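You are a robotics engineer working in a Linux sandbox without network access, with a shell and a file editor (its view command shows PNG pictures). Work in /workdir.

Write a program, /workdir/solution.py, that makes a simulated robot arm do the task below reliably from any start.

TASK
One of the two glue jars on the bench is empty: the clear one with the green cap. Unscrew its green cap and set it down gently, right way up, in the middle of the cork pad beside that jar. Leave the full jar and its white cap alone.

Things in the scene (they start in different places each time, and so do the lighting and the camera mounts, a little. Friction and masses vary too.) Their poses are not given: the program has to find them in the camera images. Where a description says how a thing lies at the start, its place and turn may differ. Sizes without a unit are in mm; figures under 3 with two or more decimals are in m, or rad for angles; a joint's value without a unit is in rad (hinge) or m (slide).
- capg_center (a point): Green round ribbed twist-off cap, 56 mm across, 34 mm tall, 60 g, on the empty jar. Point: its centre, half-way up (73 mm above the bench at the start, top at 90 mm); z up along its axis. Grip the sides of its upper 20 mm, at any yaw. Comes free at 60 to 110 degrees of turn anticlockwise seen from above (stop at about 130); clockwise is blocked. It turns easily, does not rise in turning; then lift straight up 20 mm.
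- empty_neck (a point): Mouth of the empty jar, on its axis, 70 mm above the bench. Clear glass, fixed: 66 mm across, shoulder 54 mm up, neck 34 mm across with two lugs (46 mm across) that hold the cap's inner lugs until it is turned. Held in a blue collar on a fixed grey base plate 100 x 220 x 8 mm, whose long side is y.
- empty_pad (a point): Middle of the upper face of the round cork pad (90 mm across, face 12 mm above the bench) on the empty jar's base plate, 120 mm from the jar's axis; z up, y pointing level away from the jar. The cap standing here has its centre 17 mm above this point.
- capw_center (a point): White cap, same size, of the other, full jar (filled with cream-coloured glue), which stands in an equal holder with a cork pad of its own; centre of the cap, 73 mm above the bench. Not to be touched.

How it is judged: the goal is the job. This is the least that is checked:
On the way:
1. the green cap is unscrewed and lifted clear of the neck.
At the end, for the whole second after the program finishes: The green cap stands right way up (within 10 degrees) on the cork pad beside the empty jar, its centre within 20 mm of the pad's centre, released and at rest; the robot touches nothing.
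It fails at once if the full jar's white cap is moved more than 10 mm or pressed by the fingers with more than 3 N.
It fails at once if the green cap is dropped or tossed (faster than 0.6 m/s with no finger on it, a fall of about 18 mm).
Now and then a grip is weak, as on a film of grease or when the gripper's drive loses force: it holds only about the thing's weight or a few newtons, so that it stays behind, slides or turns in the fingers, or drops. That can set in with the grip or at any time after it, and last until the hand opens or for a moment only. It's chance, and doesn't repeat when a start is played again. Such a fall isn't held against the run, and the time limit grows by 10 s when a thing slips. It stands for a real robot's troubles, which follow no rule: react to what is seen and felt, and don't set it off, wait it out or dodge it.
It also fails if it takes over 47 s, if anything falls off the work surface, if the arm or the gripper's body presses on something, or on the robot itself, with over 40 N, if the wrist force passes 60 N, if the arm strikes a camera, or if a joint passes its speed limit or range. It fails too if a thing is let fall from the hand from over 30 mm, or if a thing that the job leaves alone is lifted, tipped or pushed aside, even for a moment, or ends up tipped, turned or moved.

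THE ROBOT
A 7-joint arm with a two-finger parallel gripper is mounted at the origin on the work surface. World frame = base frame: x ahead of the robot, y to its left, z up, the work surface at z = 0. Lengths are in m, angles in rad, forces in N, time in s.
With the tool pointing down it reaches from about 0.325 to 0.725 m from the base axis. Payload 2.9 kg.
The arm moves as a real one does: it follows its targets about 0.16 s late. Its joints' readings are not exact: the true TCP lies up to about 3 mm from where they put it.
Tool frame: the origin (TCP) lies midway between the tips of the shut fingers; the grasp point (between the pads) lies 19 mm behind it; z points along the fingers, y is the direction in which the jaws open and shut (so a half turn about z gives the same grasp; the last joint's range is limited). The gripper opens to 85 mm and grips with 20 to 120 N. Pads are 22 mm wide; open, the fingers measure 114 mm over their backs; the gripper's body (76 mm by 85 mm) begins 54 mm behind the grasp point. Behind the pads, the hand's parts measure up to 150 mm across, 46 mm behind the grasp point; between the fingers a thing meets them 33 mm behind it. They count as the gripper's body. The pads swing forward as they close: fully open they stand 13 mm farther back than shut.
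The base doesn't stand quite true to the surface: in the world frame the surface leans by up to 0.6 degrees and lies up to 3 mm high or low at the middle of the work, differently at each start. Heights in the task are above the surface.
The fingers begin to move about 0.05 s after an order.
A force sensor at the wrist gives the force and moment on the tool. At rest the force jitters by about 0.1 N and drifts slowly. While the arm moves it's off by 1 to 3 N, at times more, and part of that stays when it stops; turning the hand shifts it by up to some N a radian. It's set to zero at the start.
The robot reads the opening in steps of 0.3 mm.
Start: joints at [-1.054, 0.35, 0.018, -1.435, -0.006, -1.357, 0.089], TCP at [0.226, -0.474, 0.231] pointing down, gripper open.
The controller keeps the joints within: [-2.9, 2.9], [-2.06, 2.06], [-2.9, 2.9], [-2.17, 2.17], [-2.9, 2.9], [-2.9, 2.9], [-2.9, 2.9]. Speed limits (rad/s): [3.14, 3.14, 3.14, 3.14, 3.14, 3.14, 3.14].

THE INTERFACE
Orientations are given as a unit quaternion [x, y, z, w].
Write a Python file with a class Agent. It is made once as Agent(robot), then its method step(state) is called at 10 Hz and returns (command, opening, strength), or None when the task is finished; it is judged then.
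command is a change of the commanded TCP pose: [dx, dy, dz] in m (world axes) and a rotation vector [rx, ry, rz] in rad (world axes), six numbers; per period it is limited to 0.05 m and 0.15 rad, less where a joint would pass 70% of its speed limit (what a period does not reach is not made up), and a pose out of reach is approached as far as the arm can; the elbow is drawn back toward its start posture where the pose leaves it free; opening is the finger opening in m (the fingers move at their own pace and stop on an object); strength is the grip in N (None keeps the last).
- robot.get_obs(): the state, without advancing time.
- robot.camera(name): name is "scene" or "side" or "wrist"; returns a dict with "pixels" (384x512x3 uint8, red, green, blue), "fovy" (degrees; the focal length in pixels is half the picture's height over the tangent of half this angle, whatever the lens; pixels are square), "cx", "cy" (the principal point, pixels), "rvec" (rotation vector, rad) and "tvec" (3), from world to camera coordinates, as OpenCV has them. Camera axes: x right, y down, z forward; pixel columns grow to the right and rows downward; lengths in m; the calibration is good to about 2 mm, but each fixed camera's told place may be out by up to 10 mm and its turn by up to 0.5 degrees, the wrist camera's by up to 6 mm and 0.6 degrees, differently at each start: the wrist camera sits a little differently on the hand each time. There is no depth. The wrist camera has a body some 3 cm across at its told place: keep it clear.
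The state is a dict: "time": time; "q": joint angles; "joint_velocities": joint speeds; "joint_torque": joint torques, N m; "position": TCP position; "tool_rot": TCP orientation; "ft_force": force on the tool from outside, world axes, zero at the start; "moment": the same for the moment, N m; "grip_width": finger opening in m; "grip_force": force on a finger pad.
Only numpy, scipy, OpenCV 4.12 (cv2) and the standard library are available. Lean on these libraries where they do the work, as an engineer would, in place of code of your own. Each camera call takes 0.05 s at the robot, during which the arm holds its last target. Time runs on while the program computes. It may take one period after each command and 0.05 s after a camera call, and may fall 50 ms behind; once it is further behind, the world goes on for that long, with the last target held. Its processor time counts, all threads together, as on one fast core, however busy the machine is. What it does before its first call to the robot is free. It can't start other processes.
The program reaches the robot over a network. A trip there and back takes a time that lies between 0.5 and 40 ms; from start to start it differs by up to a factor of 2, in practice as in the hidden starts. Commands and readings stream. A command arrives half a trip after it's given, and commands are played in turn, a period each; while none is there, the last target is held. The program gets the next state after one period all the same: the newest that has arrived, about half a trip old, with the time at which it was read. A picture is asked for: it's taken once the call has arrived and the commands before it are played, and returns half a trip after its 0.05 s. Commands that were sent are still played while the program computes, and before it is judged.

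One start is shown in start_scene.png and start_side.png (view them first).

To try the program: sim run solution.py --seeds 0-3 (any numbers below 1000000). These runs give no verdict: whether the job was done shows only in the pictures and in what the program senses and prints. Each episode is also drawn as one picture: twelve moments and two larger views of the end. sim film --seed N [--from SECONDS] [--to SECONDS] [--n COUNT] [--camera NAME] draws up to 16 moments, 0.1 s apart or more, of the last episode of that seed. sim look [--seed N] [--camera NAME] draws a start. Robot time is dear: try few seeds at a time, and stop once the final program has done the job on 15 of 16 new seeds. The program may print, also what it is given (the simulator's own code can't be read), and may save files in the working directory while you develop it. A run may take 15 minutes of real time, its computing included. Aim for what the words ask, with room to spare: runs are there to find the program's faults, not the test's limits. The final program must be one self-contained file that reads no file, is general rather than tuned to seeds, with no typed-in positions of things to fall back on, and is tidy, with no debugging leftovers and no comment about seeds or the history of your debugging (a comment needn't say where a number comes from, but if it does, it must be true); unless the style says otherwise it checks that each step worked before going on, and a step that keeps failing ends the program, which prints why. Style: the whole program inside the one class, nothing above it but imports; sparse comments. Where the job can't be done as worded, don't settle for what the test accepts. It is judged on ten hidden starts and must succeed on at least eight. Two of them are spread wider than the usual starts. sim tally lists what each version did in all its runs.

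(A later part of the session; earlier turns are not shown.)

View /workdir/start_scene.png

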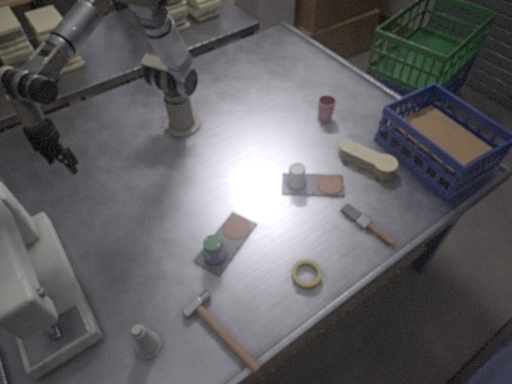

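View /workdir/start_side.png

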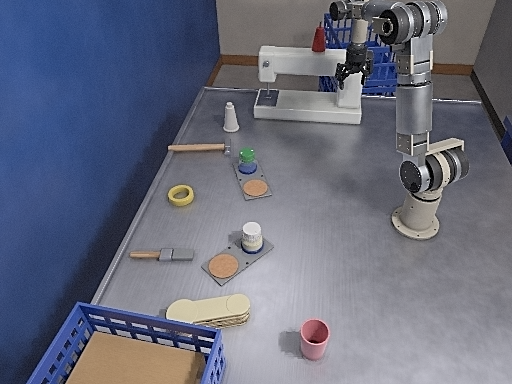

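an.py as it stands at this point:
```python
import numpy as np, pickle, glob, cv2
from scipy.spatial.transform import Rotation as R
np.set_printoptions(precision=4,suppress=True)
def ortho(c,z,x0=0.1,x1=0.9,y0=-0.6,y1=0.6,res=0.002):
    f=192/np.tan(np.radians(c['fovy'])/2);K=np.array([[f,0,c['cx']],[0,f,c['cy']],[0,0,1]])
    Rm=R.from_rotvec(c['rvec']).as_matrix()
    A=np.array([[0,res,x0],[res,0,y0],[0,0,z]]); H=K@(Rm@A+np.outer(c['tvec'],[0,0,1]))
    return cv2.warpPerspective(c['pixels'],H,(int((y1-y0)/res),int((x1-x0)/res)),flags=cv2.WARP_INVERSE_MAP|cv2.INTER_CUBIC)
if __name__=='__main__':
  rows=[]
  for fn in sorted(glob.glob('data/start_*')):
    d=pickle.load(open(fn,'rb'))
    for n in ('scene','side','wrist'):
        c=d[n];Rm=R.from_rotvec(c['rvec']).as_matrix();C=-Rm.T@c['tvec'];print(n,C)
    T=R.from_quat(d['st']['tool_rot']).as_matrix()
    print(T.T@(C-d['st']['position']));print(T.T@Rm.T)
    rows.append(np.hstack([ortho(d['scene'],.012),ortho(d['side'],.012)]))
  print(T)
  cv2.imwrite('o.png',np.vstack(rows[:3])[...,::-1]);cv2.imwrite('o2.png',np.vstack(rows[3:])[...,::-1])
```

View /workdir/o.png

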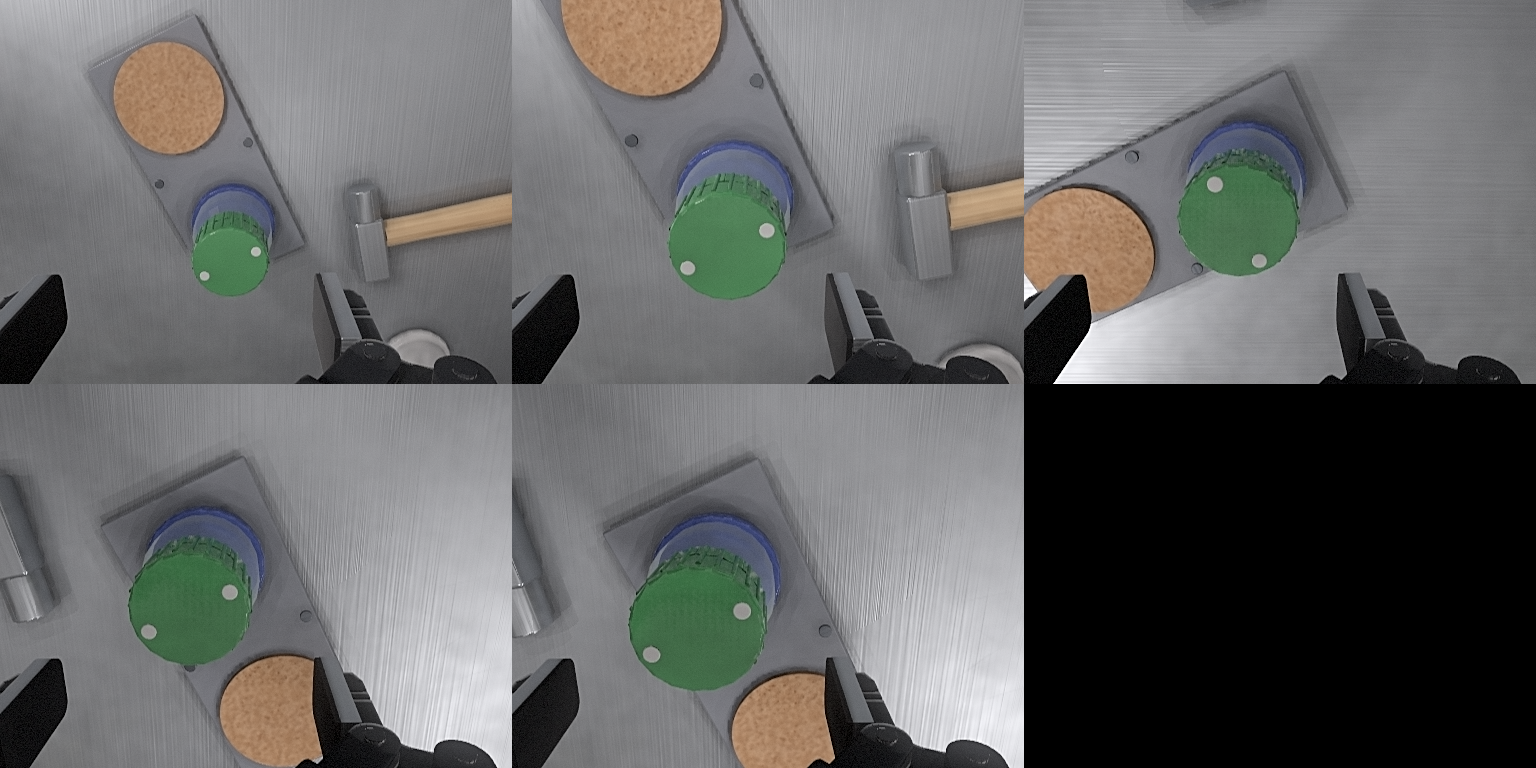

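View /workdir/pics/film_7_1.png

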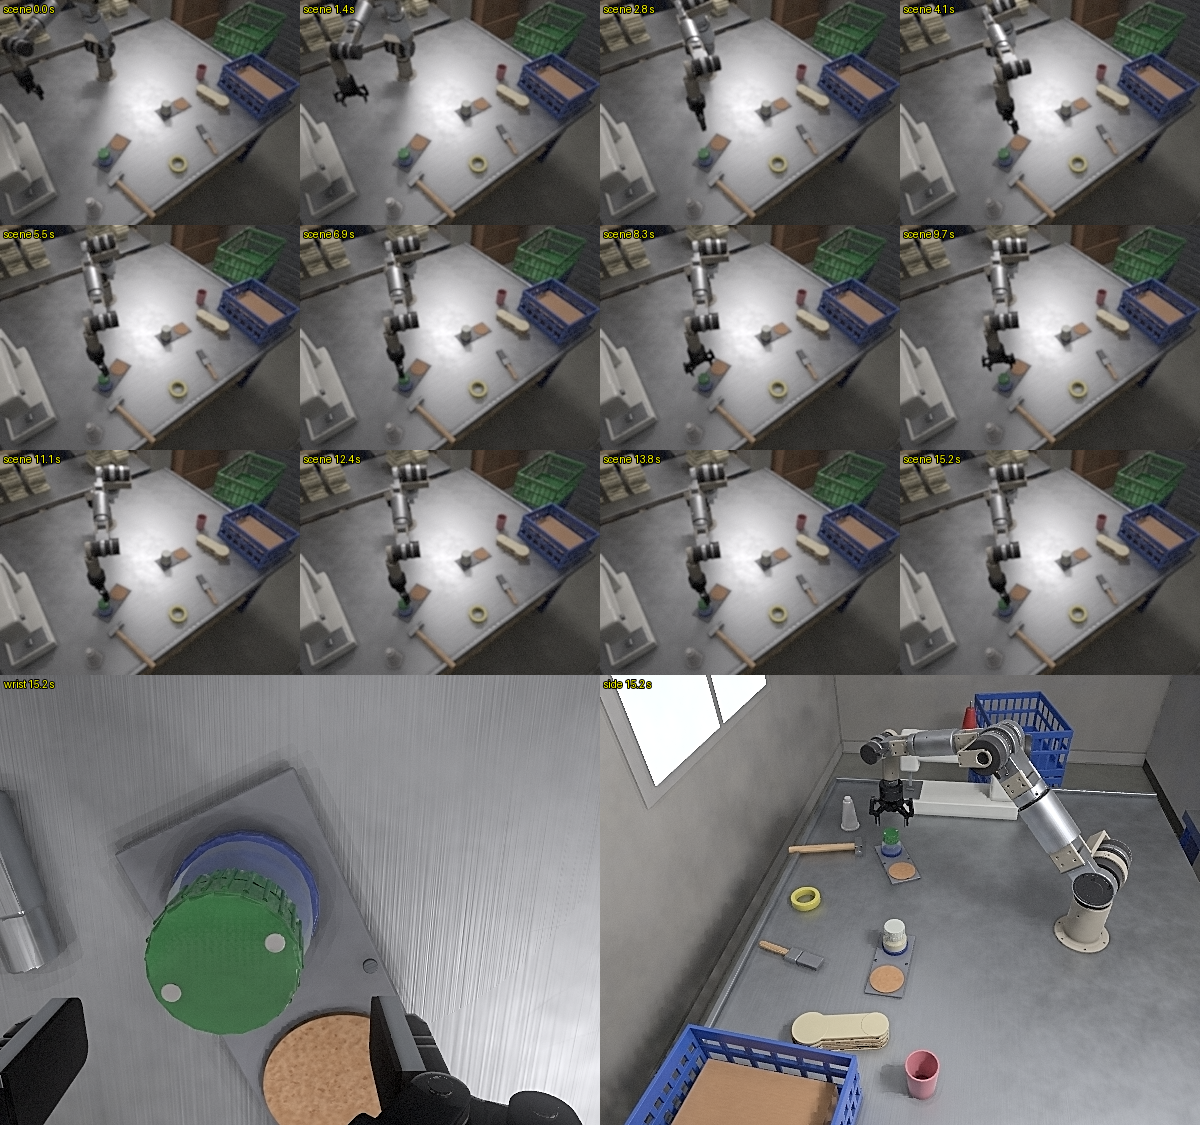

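```bash
cd /workdir; cat > an4.py <<'E'
from an import *
from scipy.optimize import least_squares
log,pics=pickle.load(open(sorted(glob.glob('data/p2_*'))[-1],'rb'))
V=[]
for c,st in pics:
    im=cv2.GaussianBlur(c['pixels'],(3,3),0).astype(np.float32);r,g,b=im.transpose(2,0,1)
    gr=(g-np.maximum(r,b))/(g+10)
    m=(gr>.15).astype(np.uint8)
    cs,h=cv2.findContours(m,cv2.RETR_CCOMP,cv2.CHAIN_APPROX_NONE)
    d=[]
    for k,hh in zip(cs,h[0]):
        if hh[3]>=0 and len(k)>8:
            M=cv2.moments(k);print('hole',M['m00'],M['m10']/M['m00'],M['m01']/M['m00']);
            if M['m00']>40:d.append((M['m10']/M['m00'],M['m01']/M['m00']))
    print(np.percentile(gr[m>0],[5,50,95]))
    Rm=R.from_rotvec(c['rvec']).as_matrix();C=-Rm.T@c['tvec'];T=R.from_quat(st['tool_rot']).as_matrix()
    print(T.T@(C-st['position']))
    f=192/np.tan(np.radians(c['fovy'])/2)
    def hit(uv,z):
        dd=np.c_[(np.array(uv)-[c['cx'],c['cy']])/f,np.ones(len(uv))]@Rm;return C+dd*((z-C[2])/dd[:,2:])
    P=hit(d,.09);o=np.argsort(P[:,0]);d=np.array(d)[o];print(P.mean(0),np.linalg.norm(P[0]-P[1]),np.degrees(np.arctan2(*(P[o[1]]-P[o[0]])[[1,0]])))
    ck=(((r-b)/(r+10)>.25)&(r>g*1.1)).astype(np.uint8)
    k=max(cv2.findContours(ck,cv2.RETR_EXTERNAL,cv2.CHAIN_APPROX_NONE)[0],key=cv2.contourArea)[:,0]
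    print('pad',cv2.minEnclosingCircle((hit(k,.012)[:,:2]*1000).astype(np.float32)))
    V.append((Rm,c['tvec'],f,np.array([c['cx'],c['cy']]),d))
def res(x,use):
    o=[]
    for Rm,t,f,pp,d in [V[i] for i in use]:
        u=np.array([np.cos(x[3]),np.sin(x[3]),0])*x[4]/2
        P=R.from_rotvec(x[8:11]).apply(np.array([x[:3]-u,x[:3]+u])@Rm.T+t+x[5:8])
        o+=list((P[:,:2]/P[:,2:]*f+pp-d).ravel())
    return np.r_[o,x[5:8]/.003,x[8:11]/.005,(x[2]-.09)/.003]
for use in ([0,1,2,3,4],[0,2],[1,2],[1,3]):
    s=least_squares(res,[.6,-.32,.09,.4,.042,0,0,0,0,0,0],args=(use,),x_scale='jac');print(s.x,s.fun.round(1))
cv2.imwrite('o.png',cv2.resize(pics[4][0]['pixels'][100:330,80:310],None,fx=4,fy=4)[...,::-1])
E
python3 an4.py
```

```text
hole 85.0 204.03529411764706 275.66470588235296
hole 91.0 255.52747252747253 251.2124542124542
[0.1905 0.3071 0.3233]
[ 0.0754  0.0175 -0.143 ]
[ 0.6047 -0.3263  0.09  ] 0.041939508914649704 27.55689811075183
pad ((552.9743041992188, -218.0518341064453), 45.0986213684082)
hole 189.5 175.22603342128406 267.5875109938434
hole 213.0 254.46244131455398 229.9906103286385
[0.1947 0.2993 0.3185]
[ 0.0764  0.0178 -0.143 ]
[ 0.605  -0.3272  0.09  ] 0.041851997290268554 27.38534763759794
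pad ((553.404052734375, -219.25595092773438), 45.28877639770508)
hole 199.0 234.92211055276383 260.4572864321608
hole 232.5 190.57347670250894 183.91039426523295
[0.1984 0.28   0.312 ]
[ 0.0758  0.0178 -0.1428]
[ 0.6063 -0.3208  0.09  ] 0.04191682171243959 27.22747738340323
pad ((555.2642822265625, -212.2292938232422), 45.95991516113281)
hole 210.5 148.3095803642122 247.22486144101345
hole 220.5 229.3771730914588 207.88737717309144
[0.1887 0.3009 0.3475]
[ 0.0758  0.0175 -0.1426]
[ 0.613  -0.3218  0.09  ] 0.04171896186696608 27.136463702464646
pad ((560.6432495117188, -213.58094787597656), 46.543697357177734)
hole 256.0 139.08919270833331 270.095703125
hole 272.5 229.6636085626911 226.71131498470947
hole 11.5 208.15942028985503 173.59420289855072
[0.1864 0.2991 0.35  ]
[ 0.0758  0.0176 -0.143 ]
[ 0.6127 -0.322   0.09  ] 0.04167111830882755 27.229824758940037
pad ((570.4920654296875, -220.9945068359375), 43.34467315673828)
[ 0.6089 -0.3246  0.0901  0.4762  0.0418 -0.0034  0.0029  0.0007  0.0026
 -0.0027 -0.    ] [ 0.1  0.4  0.   0.8  0.1 -0.3  0.1 -0.1 -0.3 -0.3 -0.3  0.   0.5 -0.5
  0.4 -0.3 -0.1  0.1 -0.3  0.3 -1.1  1.   0.2  0.5 -0.5 -0.   0. ]
[ 0.6081 -0.3241  0.0907  0.4772  0.0416 -0.0027  0.0011 -0.0004 -0.0013
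 -0.0018  0.0001] [ 0.  -0.2  0.   0.   0.1  0.  -0.   0.  -0.9  0.4 -0.1 -0.3 -0.4  0.
  0.2]
[ 0.6088 -0.3246  0.091   0.4769  0.0414 -0.0032  0.0017 -0.0006 -0.001
 -0.0017  0.0001] [-0.  -0.1  0.1 -0.   0.1 -0.   0.   0.1 -1.1  0.6 -0.2 -0.2 -0.3  0.
  0.3]
[ 0.609  -0.3244  0.0911  0.4756  0.0412 -0.0034  0.0018 -0.0006 -0.001
 -0.0019  0.0001] [ 0.1 -0.1  0.   0.1  0.1 -0.1  0.   0.1 -1.1  0.6 -0.2 -0.2 -0.4  0.
  0.4]
```

```bash
cd /workdir; cat > solution.py <<'E'
from collections import deque

import cv2
import numpy as np
from scipy.optimize import least_squares
from scipy.spatial.transform import Rotation


class Agent:
    """Unscrews the empty jar's green cap and stands it on the cork pad beside the jar."""

    CAP_WIDTH = 0.056
    CAP_HEIGHT = 0.034
    CAP_TOP = 0.090
    DOT_SPACING = 0.042  # two white dots lie opposite each other on the cap's top
    PAD_RADIUS = 0.045
    PAD_TOP = 0.012
    PAD_DISTANCE = 0.120
    GRIP_DEPTH = 0.020  # TCP below the cap's top; the fingertips stand about 4 mm higher
    SURVEY_HEIGHT = 0.22
    OPEN = 0.085
    STRENGTH = 50.0
    TURNS = np.radians([90, 108, 122])
    TRIES = 4

    class Failure(Exception):
        pass

    def __init__(self, robot):
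        self.robot = robot
        self.plan = None
        self.opening = self.OPEN
        self.mount = np.zeros(6)

    def step(self, state):
        self.state = state
        if self.plan is None:
            self.target = np.array(state["position"])
            self.attitude = Rotation.from_quat(state["tool_rot"])
            self.trail = deque([self.target] * 4, maxlen=4)
            self.plan = self.job()
        try:
            command = next(self.plan, None)
        except self.Failure as failure:
            print(f"Stopped: {failure}")
            return None
        return None if command is None else (command, self.opening, self.STRENGTH)

    # The job

    def job(self):
        top, angle = yield from self.survey()
        self.snags = 0
        for _ in range(self.TRIES):
            trouble = yield from self.take(top, angle)
            trouble = trouble or (yield from self.put_down())
            yield from self.release()
            top, angle = yield from self.find_again()
            miss = top - self.pad - [0, 0, self.CAP_HEIGHT]
            if np.linalg.norm(miss[:2]) < 0.010 and abs(miss[2]) < 0.006:
                print(f"Done: the cap stands {1000 * np.linalg.norm(miss[:2]):.1f} mm from the pad's centre")
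                return
            trouble = trouble or "the cap is not in the middle of the pad"
            print(f"At {self.state['time']:.1f} s: {trouble}")
        raise self.Failure(f"{trouble}, after {self.TRIES} tries")

    def survey(self):
        views = [self.look(name) for name in ("scene", "side")]
        jar = self.rough_cap(views, self.CAP_TOP - self.CAP_HEIGHT / 2)
        pad = self.find_pad(views, jar, self.PAD_TOP, 0.03)
        self.yaw = self.handy_yaw(pad - jar, jar)
        yield from self.move([*(jar + pad)[:2] / 2, self.SURVEY_HEIGHT], self.yaw, speed=0.4)
        far = yield from self.look_for_dots()
        top, _ = self.cap_pose(far)
        yield from self.move(top + [0, 0, 0.02], self.yaw - self.TURNS[0])
        near = yield from self.look_for_dots()
        self.jar, self.locked_angle = self.calibrate([far, near])
        self.pad = self.find_pad([far], self.jar, self.jar[2] - self.CAP_TOP + self.PAD_TOP, 0.008)
        return self.jar, self.locked_angle

    def take(self, top, angle):
        """Grips the cap, unscrews it if need be and lifts it. Returns what went wrong, if anything."""
        over_jar = np.linalg.norm((top - self.jar)[:2]) < 0.02
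        seated = over_jar and top[2] < self.jar[2] + 0.005
        turn = self.TURNS[self.snags] - self.turned(angle) if seated else 0.0
        yaw = self.yaw if over_jar else self.handy_yaw(top - self.jar, top)
        yield from self.move(top + [0, 0, 0.02], yaw - turn)
        self.opening = self.OPEN
        self.tare()
        if not (yield from self.move(top - [0, 0, self.GRIP_DEPTH], speed=0.06, limit=10)):
            return "the fingers met something on the way down"
        yield from self.settle()
        self.tare()
        self.opening = 0.0
        for _ in range(15):
            yield self.comply()
            if self.holding():
                break
        for _ in range(3):
            yield self.comply()
        if not self.holding():
            return "the grip is not firm"

        if seated:
            yield from self.twist(turn)
        view = self.look("wrist")
        if view["dots"] is None or not self.holding():
            return "the grip gave way"
        if seated and abs(self.turned(self.cap_pose(view)[1]) - self.TURNS[self.snags]) > np.radians(10):
            return "the cap did not turn with the fingers"
        return (yield from self.lift(self.cap_pose(view)[0] - view["tcp"], seated))

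    def twist(self, turn):
        for share in np.diff(self.ramp(abs(turn) / 0.12), prepend=0):
            yield self.comply(turn=share * turn)
            if abs(self.state["moment"][2] - self.zero_moment[2]) > 1.0:
                break
        for _ in range(3):
            yield self.comply()

    def lift(self, in_hand, seated):
        start = self.state["position"][2]
        clear = self.jar[2] + 0.025 - in_hand[2]
        while self.target[2] < clear:
            yield self.comply(rise=0.001 if self.state["position"][2] < start + 0.003 else 0.005)
            if self.force()[2] < -12:
                for _ in range(8):
                    yield self.comply()
                self.snags += 1
                if self.snags == len(self.TURNS):
                    yield from self.release()
                    raise self.Failure("the cap does not come free at any turn")
                return "the lugs still hold the cap"
        yield self.comply(rise=0.0)
        view = self.look("wrist")
        if view["dots"] is None or (self.cap_pose(view)[0] - view["tcp"])[2] < in_hand[2] - 0.004:
            return "the cap slid in the fingers"
        return None

    def put_down(self):
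        rest = self.pad + [0, 0, self.CAP_HEIGHT]
        yield from self.move([*rest[:2], self.target[2]], self.yaw, speed=0.2)
        self.tare()
        yield from self.move(rest, speed=0.15, limit=6)
        yield from self.wait(2)
        view = self.look("wrist")
        if view["dots"] is None or self.state["grip_width"] < self.CAP_WIDTH - 0.006:
            return "the cap fell from the fingers"
        goal = rest - (self.cap_pose(view)[0] - view["tcp"])
        self.tare()
        yield from self.move(goal + [0, 0, 0.004], speed=0.04, limit=3)
        while self.force()[2] < 2 and self.target[2] > goal[2] - 0.008:
            yield self.track(self.target - [0, 0, 0.0005])
        for _ in range(3):
            yield self.comply()
        return None

    def release(self):
        self.opening = max(self.opening, 0.074)
        for _ in range(15):
            yield self.comply()
            if self.state["grip_width"] > 0.071:
                break
        yield from self.move(self.target + [0, 0, 0.06], speed=0.15)
        self.opening = self.OPEN

    def find_again(self):
        view = yield from self.look_for_dots()
        return self.cap_pose(view)

    def look_for_dots(self):
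        for _ in range(3):
            yield from self.wait(3)
            view = self.look("wrist")
            if view["dots"] is not None:
                return view
        raise self.Failure("the wrist camera does not see the green cap's top")

    def turned(self, angle):
        return (angle - self.locked_angle + 0.4) % np.pi - 0.4

    @staticmethod
    def handy_yaw(direction, place):
        """The yaw with the jaws across the direction that leaves the last joint room to unscrew up to it."""
        least = np.arctan2(place[1], place[0]) - np.pi / 4
        return least + (np.arctan2(direction[1], direction[0]) - least) % np.pi

    # Motion and touch

    def tare(self):
        self.zero_force = np.array(self.state["ft_force"])
        self.zero_moment = np.array(self.state["moment"])

    def force(self):
        return self.state["ft_force"] - self.zero_force

    def holding(self):
        return abs(self.state["grip_width"] - self.CAP_WIDTH) < 0.006 and self.state["grip_force"] > self.STRENGTH / 2

    @staticmethod
    def ramp(periods_at_peak):
        count = max(2, int(np.ceil(periods_at_peak * np.pi / 2)))
        return (1 - np.cos(np.pi * np.arange(1, count + 1) / count)) / 2

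    def track(self, target, attitude=None):
        """The command to the next pose, trimmed at low speed for what joint friction leaves over."""
        command = np.r_[target - self.target, 0, 0, 0]
        if np.linalg.norm(self.trail[-1] - self.trail[0]) < 0.02:
            lagged = np.dot([0.15, 0.5, 0.35, 0], self.trail)
            command[:3] += np.clip(0.25 * (lagged - self.state["position"]), -0.001, 0.001)
        if attitude is not None:
            command[3:] = (attitude * self.attitude.inv()).as_rotvec()
            self.attitude = attitude
        self.target = target
        self.trail.append(target)
        return command

    def comply(self, turn=0.0, rise=None):
        """The command that gives way to the wrist force, but for a rise that is asked for."""
        force = self.force()
        shift = np.clip([5e-5, 5e-5, 3e-5] * (force - np.clip(force, -1.5, 1.5)), -0.001, 0.001)
        if rise is not None:
            shift[2] = rise
        self.target = self.target + shift
        self.trail.append(self.target)
        self.attitude = Rotation.from_rotvec([0, 0, turn]) * self.attitude
        return np.r_[shift, 0, 0, turn]

    def move(self, goal, yaw=None, speed=0.25, limit=None):
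        """Moves on an arc about the base, tool down. Returns False if the force passed the limit."""
        start, end = (np.array([np.hypot(x, y), np.arctan2(y, x), z, 0]) for x, y, z in (self.target, goal))
        start[3] = start[1] + (self.attitude.as_euler("xyz")[2] - start[1] + np.pi) % (2 * np.pi) - np.pi
        end[3] = start[3] if yaw is None else yaw
        periods = max(10 * np.linalg.norm(goal - self.target) / speed, abs(end[3] - start[3]) / 0.14)
        for share in self.ramp(periods):
            radius, bearing, z, heading = start + share * (end - start)
            yield self.track(np.array([radius * np.cos(bearing), radius * np.sin(bearing), z]),
                             Rotation.from_euler("xz", [np.pi, heading]))
            if limit and np.linalg.norm(self.force()) > limit:
                return False
        return True

    def wait(self, periods):
        for _ in range(periods):
            yield self.track(self.target)

    def settle(self):
        for _ in range(10):
            yield self.track(self.target)
            if np.linalg.norm(self.target - self.state["position"]) < 0.001:
                break

    # Vision

    def look(self, name):
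        shot = self.robot.camera(name)
        image = cv2.GaussianBlur(shot["pixels"], (3, 3), 0).astype(np.float32) + 10
        sample = image[::8, ::8].reshape(-1, 3)
        red, green, blue = cv2.split(image / np.median(sample / sample[:, 1:2], axis=0))
        focal = len(image) / 2 / np.tan(np.radians(shot["fovy"]) / 2)
        view = {
            "name": name,
            "lens": np.array([[focal, 0, shot["cx"]], [0, focal, shot["cy"]], [0, 0, 1]]),
            "pose": np.c_[Rotation.from_rotvec(shot["rvec"]).as_matrix(), shot["tvec"]],
            "tcp": np.array(self.robot.get_obs()["position"]),
            "green": np.uint8(np.maximum(red, blue) < 0.87 * green),
            "cork": np.float32((blue < 0.82 * red) & (green < 0.92 * red) & (blue < 0.95 * green)),
        }
        view["dots"] = self.find_dots(view) if name == "wrist" else None
        return view

    def projection(self, view):
        if view["name"] != "wrist":
            return view["lens"] @ view["pose"]
        pose = Rotation.from_rotvec(self.mount[3:]).as_matrix() @ view["pose"]
        pose[:, 3] += self.mount[:3]
        return view["lens"] @ pose

    def project(self, view, points):
        return cv2.perspectiveTransform(np.float64([points]), self.projection(view))[0]

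    def level_to_image(self, view, z):
        return self.projection(view) @ [[1, 0, 0], [0, 1, 0], [0, 0, z], [0, 0, 1]]

    def on_level(self, view, pixels, z):
        xy = cv2.perspectiveTransform(np.float64([pixels]), np.linalg.inv(self.level_to_image(view, z)))[0]
        return np.c_[xy, np.full(len(xy), z)]

    def rough_cap(self, views, z):
        """The cap-sized green patch within reach that the fixed cameras agree on best."""
        places, fits = [], []
        for view in views:
            _, _, stats, centres = cv2.connectedComponentsWithStats(view["green"])
            for area, centre in zip(stats[1:, cv2.CC_STAT_AREA], centres[1:]):
                if area < 30:
                    continue
                place = self.on_level(view, [centre], z)[0]
                size = 2 * np.sqrt(area / np.pi) * (view["pose"][2] @ [*place, 1]) / view["lens"][0, 0]
                fit = 1 - abs(size / self.CAP_WIDTH - 1)
                if fit > 0.55 and 0.25 < np.hypot(*place[:2]) < 0.82:
                    places.append(place)
                    fits.append(fit)
        if not places:
            raise self.Failure("no green cap is in sight within reach")
        places = np.array(places)
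        support = (np.linalg.norm(places[:, None] - places, axis=2) < 0.06) * fits
        return np.average(places, axis=0, weights=support[support.sum(axis=1).argmax()])

    def find_pad(self, views, jar, z, slack):
        """Matches a disc in top-down maps of cork colour, 1 mm a cell, at the pad's distance from the jar."""
        half, span = 55, 155
        disc = cv2.circle(np.zeros((2 * half + 1,) * 2, np.float32), (half, half), round(1000 * self.PAD_RADIUS), 1, -1)
        corner = jar[:2] - (half + span) / 1000
        cells = [[0.001, 0, corner[0]], [0, 0.001, corner[1]], [0, 0, 1]]
        cork = np.mean([cv2.warpPerspective(view["cork"], self.level_to_image(view, z) @ cells,
                                            (2 * (half + span) + 1,) * 2, flags=cv2.INTER_LINEAR | cv2.WARP_INVERSE_MAP)
                        for view in views], axis=0)
        score = cv2.matchTemplate(cork, 2 * disc - 1, cv2.TM_CCORR) / disc.sum()
        offsets = np.dstack(np.meshgrid(*[np.arange(-span, span + 1) / 1000] * 2))
        score[abs(np.linalg.norm(offsets, axis=2) - self.PAD_DISTANCE) > slack] = 0
        _, best, _, (column, row) = cv2.minMaxLoc(score)
        if best < 0.3:
            raise self.Failure("no cork pad is in sight beside the jar")
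        return np.r_[jar[:2] + offsets[row, column], z]

    @staticmethod
    def find_dots(view):
        """The pixels of the two dots on the cap's top, or None."""
        contours, links = cv2.findContours(view["green"], cv2.RETR_CCOMP, cv2.CHAIN_APPROX_NONE)
        if not contours:
            return None
        cap = np.argmax([cv2.contourArea(contour) for contour in contours])
        holes = [cv2.moments(contour) for contour, link in zip(contours, links[0]) if link[3] == cap
                 and cv2.contourArea(contour) > max(25, 0.55 * np.pi * cv2.minEnclosingCircle(contour)[1] ** 2)]
        holes = sorted(holes, key=lambda hole: hole["m00"])[-2:]
        if len(holes) < 2:
            return None
        dots = np.array([[hole["m10"] / hole["m00"], hole["m01"] / hole["m00"]] for hole in holes])
        gap = np.linalg.norm(dots[1] - dots[0])
        return dots if all(4 < gap / np.sqrt(hole["m00"]) < 9 for hole in holes) else None

    def cap_pose(self, view):
        """The middle of the level cap's top, and the dots' heading. Their spacing gives the height."""
        low, high = (self.on_level(view, view["dots"], z) for z in (0.0, self.CAP_TOP))
        gap_low, gap_high = (np.linalg.norm(pair[1] - pair[0]) for pair in (low, high))
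        first, second = low + (high - low) * (self.DOT_SPACING - gap_low) / (gap_high - gap_low)
        return (first + second) / 2, np.arctan2(second[1] - first[1], second[0] - first[0])

    def calibrate(self, views):
        """Fits the cap's pose and the wrist camera's mounting error to views from different yaws."""
        def misfit(x):
            self.mount = x[4:]
            arm = self.DOT_SPACING / 2 * np.array([np.cos(x[3]), np.sin(x[3]), 0])
            errors = []
            for view in views:
                dots = self.project(view, [x[:3] - arm, x[:3] + arm])
                errors.append(min(dots - view["dots"], dots - view["dots"][::-1], key=np.linalg.norm))
            return np.r_[np.ravel(errors), x[4:7] / 0.003, x[7:] / 0.005, (x[2] - self.CAP_TOP) / 0.003]

        top, angle = self.cap_pose(views[-1])
        fit = least_squares(misfit, np.r_[top, angle, np.zeros(6)], method="lm", ftol=1e-4)
        if np.abs(misfit(fit.x)).max() > 5:
            raise self.Failure("the wrist camera's views of the cap disagree")
        return fit.x[:3], fit.x[3]
E
cat > devtail.py <<'E'


import pickle, time, traceback
Base = Agent
class Agent(Base):
    def __init__(s, r):
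        super().__init__(r); s.log=[]; s.pics=[]
    def where(s):
        g=s.plan; o=[]
        while g is not None and g.gi_frame is not None:
            o.append(g.gi_code.co_name); g=g.gi_yieldfrom
        return '/'.join(o[1:])
    def look(s,name):
        r=s.robot
        class P:
            def camera(_,n):
                s.shot=r.camera(n); return s.shot
            def get_obs(_): return r.get_obs()
        s.robot=P(); v=super().look(name); s.robot=r
        s.pics.append((s.state['time'],name,s.shot,v.get('tcp'),s.mount.copy()))
        if v['dots'] is not None:
            t,a=s.cap_pose(v)
            print('t %.1f top'%s.state['time'],(t*1000).round(1),'inhand',((t-v['tcp'])*1000).round(1),'turn %.1f'%np.degrees(s.turned(a) if hasattr(s,'locked_angle') else a))
        elif name=='wrist': print('t %.1f no dots'%s.state['time'])
        return v
    def step(s, st):
        try: c=super().step(st)
        except Exception: print(traceback.format_exc()); c=None
        s.log.append((st,s.target.copy(),s.where(),c))
        if c is None:
            fn='data/run_%d.pkl'%(time.time()*1000%1e9)
            if hasattr(s,'pad'):
                d=s.pad-s.jar
                print('jar',(s.jar*1000).round(1),'pad',(s.pad*1000).round(1),'dist %.1f'%(1000*np.hypot(*d[:2])),'dots-plate %.1f'%(np.degrees(s.locked_angle-np.arctan2(d[1],d[0]))%180),'mount',(s.mount*1000).round(1))
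            print(fn,'q7 max %.2f'%max(abs(l[0]['q'][6]) for l in s.log))
            pickle.dump((s.log,s.pics),open(fn,'wb'))
        return c
E
cat > show.py <<'E'
import sys
from an import *
fn=sys.argv[1] if len(sys.argv)>1 and sys.argv[1]!='-' else sorted(glob.glob('data/run_*'))[-1]
t0,t1=(float(sys.argv[2]),float(sys.argv[3])) if len(sys.argv)>3 else (0,0)
log,pics=pickle.load(open(fn,'rb'))
for st,p,w,c in log:
    if t0<st['time']<t1: print('%.1f'%st['time'],w,(st['position']*1000).round(1),((st['position']-p)*1000).round(1),st['ft_force'].round(1),'%.2f w%.1f g%.0f'%(st['moment'][2],st['grip_width']*1000,st['grip_force']))
im=[cv2.putText(p[2]['pixels'].copy(),'%.1f'%p[0],(5,20),0,.7,(255,255,0),2) for p in pics if p[1]=='wrist']
while len(im)%3: im.append(im[0]*0)
cv2.imwrite('o.png',np.vstack([np.hstack(im[i:i+3]) for i in range(0,len(im),3)])[...,::-1])
E
cat solution.py devtail.py > dev.py; sim run dev.py --seeds 1; python3 show.py - 5.5 30
```

View /workdir/o.png

```text
seed 1: ran (16.91 s)
  peaks (forces smoothed over 0.04 s; joint_speed as a share of its limit): {'wrist_N': 7.44, 'joint_speed': 0.39}
  printed:
    t 2.1 top [ 611.5 -319.2   88. ] inhand [  27.2  -47.4 -134.1] turn 27.3
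    t 4.3 top [ 613.6 -326.9   88.8] inhand [ -0.4 -10.8 -19.3] turn -152.8
    t 9.7 top [ 606.2 -324.8   89.3] inhand [-0.3 -0.4 18.3] turn 90.0
    t 10.7 top [ 608.4 -324.3  114.6] inhand [-0.4 -0.1 16.8] turn 90.1
    t 12.6 top [ 553.4 -220.8   65.5] inhand [-0.5 -0.4 19.1] turn 89.7
    t 15.5 top [ 557.1 -215.1   46.7] inhand [ -0.8  -0.4 -40.6] turn 89.9
    Done: the cap stands 0.4 mm from the pad's centre
    jar [ 608.8 -324.3   89.5] pad [ 556.8 -215.3   11.5] dist 120.8 dots-plate 91.8 mount [-3.9  2.6  1.3 -2.1 -2.  -0.1]
    data/run_187797403.pkl q7 max 2.33
seed 1 drawn, picture: /workdir/pics/film_8_1.png
1 run
5.5 take/move [ 609.3 -322.9   78.4] [0.5 1.4 8.9] [0.3 0.3 0.1] -0.00 w84.9 g0
5.7 take/settle [ 609.3 -322.3   73.2] [0.5 2.  3.7] [-0.1  0.4 -0.6] -0.01 w84.9 g0
5.8 take/settle [ 609.  -322.6   70. ] [0.2 1.7 0.5] [-0.2  0.7 -0.2] -0.01 w84.9 g0
5.8 take/settle [ 608.8 -323.1   68.4] [-0.   1.2 -1.1] [-0.3  0.2 -0.1] -0.01 w84.9 g0
6.0 take/settle [ 608.5 -323.8   67.9] [-0.2  0.6 -1.6] [-0.5  0.4 -0.1] 0.00 w84.9 g0
6.0 take/settle [ 608.3 -324.5   67.7] [-0.5 -0.2 -1.8] [-0.3  0.2  0.2] -0.00 w84.9 g0
6.2 take/settle [ 608.4 -324.8   67.6] [-0.4 -0.5 -1.9] [-0.4  0.3  0. ] -0.00 w84.9 g0
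6.2 take/settle [ 608.7 -324.7   67.5] [-0.1 -0.4 -2. ] [-0.5  0.4  0.2] -0.00 w84.9 g0
6.3 take/settle [ 609.  -324.7   67.4] [ 0.2 -0.4 -2.1] [-0.6  0.2 -0.1] 0.00 w84.9 g0
6.5 take/settle [ 609.  -324.5   67.3] [ 0.2 -0.2 -2.2] [-0.6  0.4 -0.1] -0.00 w84.9 g0
6.5 take/settle [ 608.4 -324.1   66.8] [-0.3  0.2 -2.7] [-0.3  0.6 -0. ] -0.01 w84.9 g0
6.7 take [ 608.1 -323.8   66.6] [-0.7  0.5 -2.9] [-0.1  0.3 -0.1] -0.01 w84.9 g0
6.8 take [ 608.1 -323.9   67.7] [-0.7  0.5 -1.8] [-0.1  0.3  0.1] -0.01 w81.7 g0
6.8 take [ 608.4 -324.    69.3] [-0.4  0.3 -0.2] [-0.2  0.6 -0.2] -0.01 w68.3 g0
7.0 take [ 608.7 -324.3   70.9] [-0.1  0.   1.4] [-0.6  1.1  2.8] -0.01 w54.1 g56
7.0 take [ 608.8 -324.1   71. ] [-0.   0.2  1.4] [ 0.4  0.  -0.8] -0.01 w54.1 g54
7.2 take [ 608.7 -324.1   70.9] [-0.1  0.2  1.4] [ 0.1  0.2 -0.1] -0.00 w54.1 g54
7.2 take/twist [ 608.6 -324.1   71. ] [-0.2  0.2  1.4] [-0.1  0.2 -0.5] -0.00 w54.1 g54
7.3 take/twist [ 608.6 -324.1   71. ] [-0.2  0.2  1.4] [-0.2  0.  -0.8] -0.00 w54.1 g54
7.5 take/twist [ 608.6 -324.1   71.1] [-0.2  0.2  1.5] [-0.1  0.2 -0.6] 0.00 w54.1 g54
7.5 take/twist [ 608.6 -324.1   71.2] [-0.2  0.2  1.7] [-0.4  0.  -0.8] 0.00 w54.1 g54
7.7 take/twist [ 608.5 -324.    71.3] [-0.3  0.3  1.8] [-0.2 -0.2 -0.7] -0.01 w54.1 g54
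7.8 take/twist [ 608.3 -324.    71.3] [-0.5  0.3  1.8] [-0.3 -0.4 -0.2] 0.01 w54.1 g54
7.8 take/twist [ 608.1 -323.9   71.3] [-0.7  0.4  1.7] [-0.6  0.6 -0.9] -0.00 w54.1 g54
8.0 take/twist [ 607.8 -323.9   71.3] [-1.   0.4  1.8] [ 0.4  0.2 -0.4] -0.00 w54.1 g54
8.1 take/twist [ 607.6 -323.8   71.3] [-1.2  0.6  1.7] [-0.7  0.7 -1.2] -0.00 w54.1 g54
8.2 take/twist [ 607.3 -323.7   71.3] [-1.5  0.6  1.8] [ 0.2 -0.1 -0.6] -0.00 w54.1 g54
8.2 take/twist [ 607.1 -323.7   71.3] [-1.7  0.7  1.8] [-0.8  0.4 -0.9] -0.00 w54.1 g54
8.3 take/twist [ 607.2 -323.7   71.3] [-1.6  0.6  1.8] [-0.5  0.1 -0.8] 0.01 w54.1 g54
8.4 take/twist [ 607.2 -323.7   71.3] [-1.6  0.6  1.8] [ 0.5  0.2 -1.1] -0.00 w54.1 g54
8.6 take/twist [ 607.2 -323.8   71.4] [-1.6  0.5  1.8] [-0.2  0.5 -0.7] 0.00 w54.1 g54
8.7 take/twist [ 607.1 -323.8   71.3] [-1.7  0.5  1.8] [-0.2  0.2 -0.9] -0.00 w54.1 g54
8.8 take/twist [ 607.1 -323.8   71.4] [-1.7  0.5  1.8] [ 0.4  0.2 -0.8] -0.01 w54.1 g54
8.8 take/twist [ 606.9 -324.1   71.4] [-1.9  0.2  1.9] [ 0.3 -0.2 -0.6] 0.01 w54.1 g54
8.9 take/twist [ 606.9 -325.6   71.4] [-1.9 -1.3  1.9] [ 0.8  0.1 -1.3] -0.02 w54.1 g54
9.1 take/twist [ 606.9 -325.7   71.5] [-1.9 -1.4  2. ] [ 1.1  0.4 -1. ] 0.00 w54.1 g54
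9.2 take/twist [ 606.8 -325.7   71.5] [-2.  -1.4  1.9] [ 1.   0.3 -0.4] 0.01 w54.1 g54
9.2 take/twist [ 606.8 -325.6   71.5] [-2.  -1.3  2. ] [ 1.2  0.7 -0.6] -0.00 w54.1 g54
9.3 take/twist [ 606.8 -325.5   71.5] [-2.  -1.2  2. ] [ 0.6  0.4 -0.8] -0.01 w54.1 g54
9.4 take/twist [ 607.  -325.3   71.5] [-1.8 -1.   1.9] [ 0.2  1.1 -0.9] 0.01 w54.1 g54
9.6 take/twist [ 606.9 -325.5   71.3] [-1.9 -1.2  1.8] [ 0.8  0.6 -0.6] -0.00 w54.1 g54
9.7 take/lift [ 606.5 -324.9   71. ] [-2.3 -0.6  0.5] [ 0.9  0.1 -0.5] 0.00 w54.1 g54
9.8 take/lift [ 607.  -324.4   71.7] [-1.8 -0.1  0.2] [ 0.3  0.2 -0.4] -0.02 w54.1 g54
9.9 take/lift [ 607.8 -324.7   72.8] [-0.9 -0.4  0.3] [-0.1  0.2 -0.9] 0.01 w54.1 g54
10.0 take/lift [ 608.6 -325.1   73.9] [-0.2 -0.8  0.4] [ 0.1  0.3 -1. ] -0.01 w54.1 g54
10.1 take/lift [ 608.9 -325.6   74.9] [ 0.1 -1.3 -3.7] [ 0.4  0.  -0.7] 0.01 w54.1 g54
10.2 take/lift [ 608.4 -325.8   75.9] [-0.4 -1.5 -7.7] [ 0.5 -0.1 -0.9] 0.00 w54.1 g54
10.3 take/lift [ 608.2 -325.4   77.6] [ -0.6  -1.1 -10.9] [ 0.6 -0.1 -0.8] 0.01 w54.1 g54
10.4 take/lift [ 608.1 -324.4   79.8] [ -0.7  -0.1 -13.7] [ 0.2  0.2 -0.9] -0.00 w54.1 g54
10.5 take/lift [ 608.  -324.    83.9] [ -0.8   0.3 -14.7] [ 0.5 -0.1 -1.2] 0.00 w54.1 g54
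10.6 take/lift [ 608.4 -324.1   90. ] [-0.4  0.2 -8.6] [ 0.8  0.1 -1.2] -0.01 w54.1 g54
10.7 put_down/move [ 608.7 -324.1   95.6] [ 1.  -2.7 -2.9] [ 0.1 -0.1 -0.3] -0.00 w54.1 g54
10.9 put_down/move [ 608.8 -323.7   99.3] [  4.2 -10.5   0.8] [ 0.3  0.3 -0.8] 0.02 w54.1 g54
11.0 put_down/move [ 609.  -322.9  101.3] [  9.4 -22.4   2.7] [ 2.1 -0.7 -0.4] 0.02 w54.1 g54
11.1 put_down/move [ 606.6 -318.6  101.9] [ 13.8 -33.8   3.4] [-0.  -0.4 -0. ] 0.00 w54.1 g54
11.2 put_down/move [ 602.7 -308.5  100.8] [ 17.6 -40.8   2.3] [ 0.1 -0.3 -0.5] 0.00 w54.1 g54
11.3 put_down/move [ 597.6 -295.1  100.8] [ 20.8 -44.    2.2] [ 0.5  0.3 -0.7] -0.00 w54.1 g54
11.4 put_down/move [ 591.5 -278.8  100.9] [ 22.5 -42.4   2.4] [ 0.6  0.2 -0.3] 0.00 w54.1 g54
11.5 put_down/move [ 585.6 -259.7  101. ] [ 23.1 -34.7   2.5] [ 0.6 -0.2 -1.3] 0.01 w54.1 g54
11.6 put_down/move [ 578.9 -241.3  101.2] [ 20.7 -23.6   2.6] [-0.1  0.1 -0.8] 0.01 w54.1 g54
11.7 put_down/move [ 572.5 -224.3  101.3] [15.7 -9.   2.8] [ 0.2  1.2 -1.2] 0.01 w54.1 g54
11.8 put_down/move [ 566.3 -216.1  101.3] [ 9.5 -0.8  6.4] [-0.1  0.6 -0.8] -0.00 w54.1 g54
11.9 put_down/move [ 562.1 -212.6  100.6] [ 5.3  2.7 15.3] [-0.2  0.5 -0.3] 0.01 w54.1 g54
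12.0 put_down/move [ 559.4 -213.2   97.8] [ 2.6  2.1 25.8] [ 0.5 -0.5 -0.5] -0.01 w54.1 g54
12.1 put_down/move [ 558.2 -215.    94. ] [ 1.4  0.3 35.3] [ 0.4  0.4 -0.1] -0.00 w54.1 g54
12.2 put_down/move [ 557.1 -216.6   83.9] [ 0.3 -1.3 34.8] [-0.2  0.5 -0.4] -0.00 w54.1 g54
12.3 put_down/move [ 555.8 -217.5   70.2] [-1.  -2.2 24.7] [ 0.2  0.5 -1.1] 0.01 w54.1 g54
12.4 put_down/wait [ 554.8 -218.3   58.1] [-2.  -3.  12.6] [ 0.  -0.1 -1.5] 0.01 w54.1 g54
12.5 put_down/wait [ 554.2 -219.3   50.5] [-2.6 -4.   5. ] [-0.   0.3 -1.1] 0.00 w54.1 g54
12.6 put_down/move [ 553.8 -220.4   47.3] [-3.1 -5.1  2.8] [ 0.3  0.4 -0.5] -0.01 w54.1 g54
12.7 put_down/move [ 555.  -217.7   45.5] [-1.9 -2.5  3.7] [-0.1  0.  -0.2] -0.01 w54.1 g54
12.8 put_down/move [ 555.7 -215.9   44.3] [-1.3 -0.8  6.3] [ 0.4  0.3 -0.5] 0.00 w54.1 g54
12.9 put_down/move [ 556.4 -214.8   42.3] [-0.8  0.2  8.1] [ 0.5  0.4 -0.5] -0.01 w54.1 g54
13.0 put_down/move [ 557.2 -214.2   39.5] [-0.1  0.7  8.1] [ 0.1  0.2 -0.3] 0.01 w54.1 g54
13.1 put_down/move [ 557.9 -214.1   36.6] [0.6 0.8 6.2] [ 0.2  0.5 -0.4] 0.00 w54.1 g54
13.2 put_down [ 557.9 -214.1   33.7] [0.5 0.8 3.7] [ 0.5  0.4 -0.8] 0.01 w54.1 g54
13.3 put_down [ 557.7 -214.3   31.8] [0.3 0.6 2.4] [ 0.5  0.3 -0.8] 0.01 w54.1 g54
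13.4 put_down [ 557.5 -214.6   30.9] [0.2 0.3 1.9] [ 0.2  0.1 -0.7] 0.01 w54.1 g54
13.5 put_down [ 557.4 -214.8   30.2] [0.1 0.1 1.8] [ 0.3  0.3 -0.5] 0.02 w54.1 g54
13.6 put_down [ 557.3 -214.9   29.5] [-0.   0.   1.6] [ 0.4  0.2 -0.8] 0.00 w54.1 g54
13.7 put_down [ 557.3 -214.9   28.9] [-0.1 -0.   1.5] [ 0.5  0.2 -0.6] 0.01 w54.1 g54
13.8 put_down [ 557.2 -214.9   28.3] [-0.1 -0.   1.4] [ 0.4  0.3 -1.1] -0.01 w54.1 g54
13.9 put_down [ 557.2 -215.    27.7] [-0.2 -0.1  1.3] [ 0.3  0.2 -0.3] -0.00 w54.1 g54
14.0 put_down [ 557.2 -215.2   27.5] [-0.1 -0.3  1.1] [0.5 0.2 2.3] -0.00 w54.1 g54
14.1 put_down [ 557.2 -215.2   27.4] [-0.1 -0.3  0.8] [-0.   0.6  5.8] 0.02 w54.1 g54
14.2 put_down [ 557.2 -215.2   27.4] [-0.1 -0.3  0.6] [0.2 0.7 7.3] -0.01 w54.1 g54
14.3 release [ 557.2 -215.2   27.4] [-0.1 -0.3  0.4] [0.5 0.5 7.4] 0.00 w54.1 g54
14.4 release [ 557.  -214.9   26.8] [-0.3 -0.  -0.2] [-0.1  0.6 -0.4] -0.00 w57.6 g0
14.5 release/move [ 556.4 -214.7   26.1] [-0.9  0.2 -3.8] [0.2 0.4 0.1] 0.01 w71.6 g0
14.6 release/move [ 556.3 -214.6   26. ] [ -1.    0.3 -12.2] [0.2 0.4 0. ] -0.01 w74.0 g0
14.7 release/move [ 555.6 -214.3   26.1] [ -1.8   0.6 -24.2] [ 0.1  0.1 -0.1] 0.01 w74.0 g0
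14.8 release/move [ 554.6 -213.9   28.9] [ -2.7   1.  -34.7] [ 0.1  0.7 -0.9] 0.01 w74.0 g0
14.9 release/move [ 555.9 -214.6   39.5] [ -1.5   0.3 -36.2] [-0.1 -0.3 -0.6] 0.01 w74.0 g0
15.0 release/move [ 557.2 -215.1   53.3] [ -0.1  -0.2 -30.7] [ 0.3  0.  -0. ] -0.00 w74.0 g0
15.1 release/move [ 557.9 -215.4   66.7] [  0.5  -0.5 -20.3] [ 0.3 -0.2  0.4] 0.01 w74.0 g0
15.2 find_again/look_for_dots/wait [ 558.2 -215.6   77.4] [ 0.9 -0.7 -9.6] [0.4 0.2 0. ] 0.00 w74.0 g0
15.3 find_again/look_for_dots/wait [ 558.2 -215.6   83.8] [ 0.9 -0.7 -3.2] [ 0.3 -0.2 -0. ] 0.00 w77.5 g0
15.4 find_again/look_for_dots/wait [ 558.2 -215.    86.3] [ 0.9 -0.1 -0.7] [0.5 0.  0.4] 0.01 w84.9 g0
15.5  [ 558.1 -214.7   87.1] [0.8 0.2 0.1] [ 0.3  0.1 -0.1] -0.00 w84.9 g0
```

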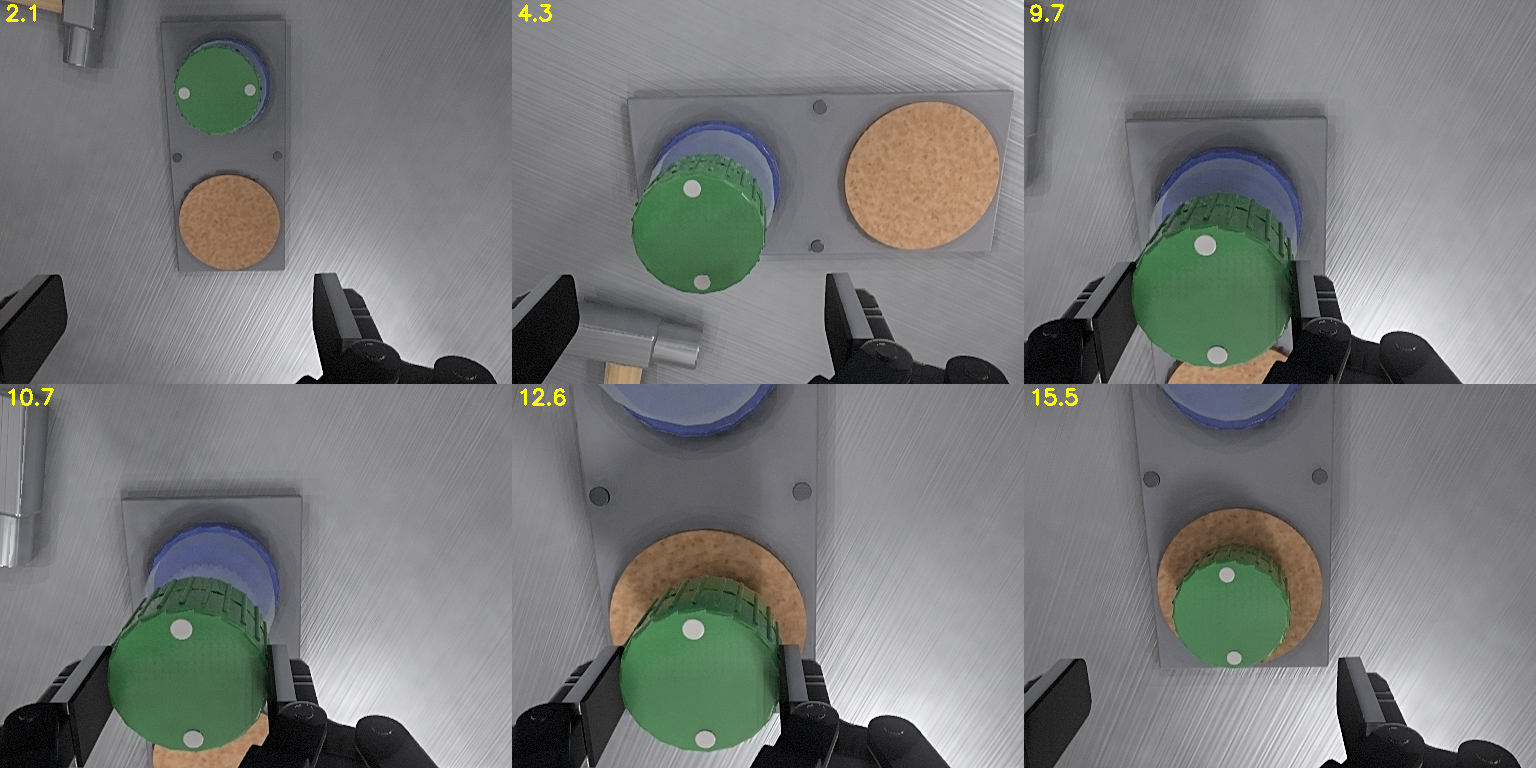

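```bash
cd /workdir; python3 - <<'E'
s=open('solution.py').read()
a=s.index("    @staticmethod\n    def find_dots"); b=s.index("    def cap_pose")
s=s[:a]+'''    @staticmethod
    def find_dots(green, pallor):
        """The pixels of the two dots on the cap's top, or None."""
        outlines, _ = cv2.findContours(green, cv2.RETR_EXTERNAL, cv2.CHAIN_APPROX_SIMPLE)
        if not outlines:
            return None
        cap = cv2.fillConvexPoly(np.zeros_like(green), cv2.convexHull(max(outlines, key=cv2.contourArea)), 1)
        width = 2 * cv2.distanceTransform(cap, cv2.DIST_L2, 5).max()
        pale = cap * (pallor > (1 + np.median(pallor[cap > 0])) / 2)
        kernel = cv2.getStructuringElement(cv2.MORPH_ELLIPSE, (int(width / 16) | 1,) * 2)
        _, _, stats, centres = cv2.connectedComponentsWithStats(cv2.morphologyEx(pale, cv2.MORPH_OPEN, kernel))
        spots = [centre for (_, _, w, h, area), centre in zip(stats[1:], centres[1:])
                 if area > 20 and 0.07 * width < min(w, h) and max(w, h) < 0.2 * width]
        pairs = [pair for pair in combinations(spots, 2) if 0.6 < np.linalg.norm(pair[1] - pair[0]) / width < 0.85]
        return np.array(pairs[0]) if len(pairs) == 1 else None

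'''+s[b:]
s=s.replace("from collections import deque\n","from collections import deque\nfrom itertools import combinations\n")
s=s.replace('''"green": np.uint8(np.maximum(red, blue) < 0.87 * green),''','''"green": np.uint8(pallor < 0.88),''')
s=s.replace("        focal = len","        pallor = np.maximum(red, blue) / green\n        focal = len")
s=s.replace("self.find_dots(view) if",'self.find_dots(view["green"], pallor) if')
s=s.replace('''        yield self.comply(rise=0.0)
''','''        for _ in range(3):
            yield self.comply(rise=0.0)
''')
open('solution.py','w').write(s)
E
cat solution.py devtail.py > dev.py; sim run dev.py --seeds 2-7
```

```text
seed 2: ran (17.97 s)
  peaks (forces smoothed over 0.04 s; joint_speed as a share of its limit): {'wrist_N': 15.9, 'joint_speed': 0.37}
  printed:
    t 3.5 top [ 418.5 -374.4   84.8] inhand [  -5.5  -81.  -135.3] turn -177.6
    t 5.7 top [ 411.9 -372.4   84.8] inhand [ -6.6   2.5 -20.7] turn -177.2
    t 10.1 top [ 414.3 -370.2   89.1] inhand [-1.2 -0.1 19. ] turn 90.4
    t 11.4 top [ 416.5 -369.8  114.8] inhand [-1.3 -0.7 17.5] turn 90.8
    t 13.2 top [ 413.8 -251.9   63.7] inhand [-1.6 -1.1 18.5] turn 90.5
    t 16.6 top [ 417.9 -250.7   43.1] inhand [  0.4  -1.5 -41.3] turn 91.0
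    Done: the cap stands 2.0 mm from the pad's centre
    jar [ 415.9 -370.2   88.3] pad [ 415.9 -250.2   10.3] dist 120.0 dots-plate 92.6 mount [ 2.   2.3  2.5 -0.4  2.1 -0.5]
    data/run_187837459.pkl q7 max 2.15
seed 3: ran (17.72 s)
  peaks (forces smoothed over 0.04 s; joint_speed as a share of its limit): {'wrist_N': 15.9, 'joint_speed': 0.38}
  printed:
    t 3.6 top [ 587.7 -340.5   88.3] inhand [   3.9  -53.1 -131.5] turn -173.6
    t 5.8 top [ 587.5 -341.3   87.7] inhand [ -0.3   0.5 -21.6] turn -173.3
    t 10.2 top [ 586.7 -343.2   89.2] inhand [ 0.2 -0.1 20.2] turn 90.0
    t 11.4 top [ 587.5 -340.8  113.8] inhand [-0.  -0.  19.5] turn 90.2
    t 13.3 top [ 577.7 -221.6   66.5] inhand [-0.1 -0.1 20.5] turn 90.0
    t 16.4 top [ 577.4 -220.1   45.6] inhand [ -1.8   0.4 -40.2] turn 90.1
    Done: the cap stands 1.3 mm from the pad's centre
    jar [ 587.3 -341.    89.1] pad [ 578.3 -221.    11.1] dist 120.3 dots-plate 92.4 mount [ 0.3 -0.5  0.7  0.6  0.3  0. ]
    data/run_187836395.pkl q7 max 2.01
seed 4: ran (19.23 s)
  peaks (forces smoothed over 0.04 s; joint_speed as a share of its limit): {'wrist_N': 6.62, 'joint_speed': 0.38}
  printed:
    t 3.8 top [580.5 236.4  86.1] inhand [ -17.9  -56.8 -135.5] turn 158.8
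    t 6.0 top [581.9 235.5  87.2] inhand [  3.2  -0.5 -16.5] turn 158.0
    t 11.4 top [583.  233.6  89.1] inhand [ 0.9  0.1 19.3] turn 89.7
    t 12.6 top [581.  238.8 114.7] inhand [ 0.3  0.6 18.6] turn 90.1
    t 14.5 top [630.6 343.3  64.7] inhand [ 0.8 -0.2 19.7] turn 89.8
    t 17.9 top [627.9 344.3  43.7] inhand [ -0.5  -1.  -41. ] turn 89.9
    Done: the cap stands 0.9 mm from the pad's centre
    jar [580.7 235.5  88.8] pad [628.7 344.5  10.8] dist 119.1 dots-plate 92.0 mount [-0.3 -1.4  0.8  0.9 -0.5  0.1]
    data/run_187837953.pkl q7 max 0.93
seed 5: ran (18.22 s)
  peaks (forces smoothed over 0.04 s; joint_speed as a share of its limit): {'wrist_N': 6.99, 'joint_speed': 0.38}
  printed:
    t 3.2 top [ 479.2 -306.9   82. ] inhand [  -8.2  -53.1 -137.8] turn 169.6
    t 5.4 top [ 480.  -313.9   83. ] inhand [  2.1  -7.3 -17.2] turn 169.4
    t 10.8 top [ 475.4 -312.2   86.3] inhand [-0.4 -0.3 18.6] turn 90.1
    t 12.0 top [ 476.3 -311.3  115.6] inhand [-0.4 -0.1 18.5] turn 89.9
    t 13.9 top [ 502.4 -194.4   63.4] inhand [-0.5 -0.2 19.4] turn 89.9
    t 16.9 top [ 502.5 -193.9   42.6] inhand [ -1.7  -0.  -42.4] turn 90.2
    Done: the cap stands 0.7 mm from the pad's centre
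    jar [ 476.2 -310.9   87. ] pad [ 503.2 -193.9    9. ] dist 120.1 dots-plate 92.4 mount [ 1.9 -4.8  1.6  3.8  0.5  0.1]
    data/run_187836609.pkl q7 max 1.77
seed 6: ran (17.41 s)
  peaks (forces smoothed over 0.04 s; joint_speed as a share of its limit): {'wrist_N': 14.64, 'joint_speed': 0.41}
  printed:
    t 3.4 top [481.  181.6  97.5] inhand [  -6.2  -58.4 -126.7] turn -7.2
    t 5.6 top [480.1 179.6  97.9] inhand [ -0.1  -0.3 -18.4] turn 172.4
    t 10.2 top [479.5 181.2  95.8] inhand [ 0.9  1.4 20.6] turn 89.7
    t 11.3 top [480.  183.4 121.1] inhand [ 0.7  1.4 20.6] turn 89.9
    t 13.2 top [496.5 301.5  71.8] inhand [ 0.9  1.2 21.7] turn 89.8
    t 16.0 top [493.5 300.4  49.2] inhand [ -0.5  -0.  -40.2] turn 89.8
    Done: the cap stands 1.2 mm from the pad's centre
    jar [479.5 181.2  92.9] pad [494.5 301.2  14.9] dist 120.9 dots-plate 89.6 mount [ 1.3  0.7 -2.8 -0.9  0.6 -0.2]
    data/run_187851963.pkl q7 max 0.93
seed 7: ran (17.12 s)
  peaks (forces smoothed over 0.04 s; joint_speed as a share of its limit): {'wrist_N': 15.82, 'joint_speed': 0.38}
  printed:
    t 3.1 top [ 404.1 -209.9   90. ] inhand [ -14.3  -62.1 -130.8] turn 165.2
    t 5.3 top [ 405.2 -208.5   90.4] inhand [  2.5   0.6 -18.5] turn 165.4
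    t 9.8 top [ 403.5 -208.8   92. ] inhand [ 0.   1.5 20.1] turn 89.9
    t 11.1 top [ 404.8 -207.8  118.1] inhand [-0.2  1.5 19.8] turn 90.1
    t 13.0 top [437.3 -93.7  67.9] inhand [-0.2  1.2 21. ] turn 90.1
    t 15.8 top [436.8 -93.7  46.2] inhand [ -2.5   1.1 -41.7] turn 90.2
    Done: the cap stands 1.5 mm from the pad's centre
    jar [ 405.3 -209.5   90.2] pad [438.3 -93.5  12.2] dist 120.6 dots-plate 91.2 mount [-0.8  0.4 -0.1 -0.4 -0.4  0.1]
    data/run_187851713.pkl q7 max 1.63
seed 2 drawn, picture: /workdir/pics/film_14_2.png
seed 3 drawn, picture: /workdir/pics/film_14_3.png
seed 4 drawn, picture: /workdir/pics/film_14_4.png
seed 5 drawn, picture: /workdir/pics/film_14_5.png
seed 6 drawn, picture: /workdir/pics/film_14_6.png
seed 7 drawn, picture: /workdir/pics/film_14_7.png
6 run
```

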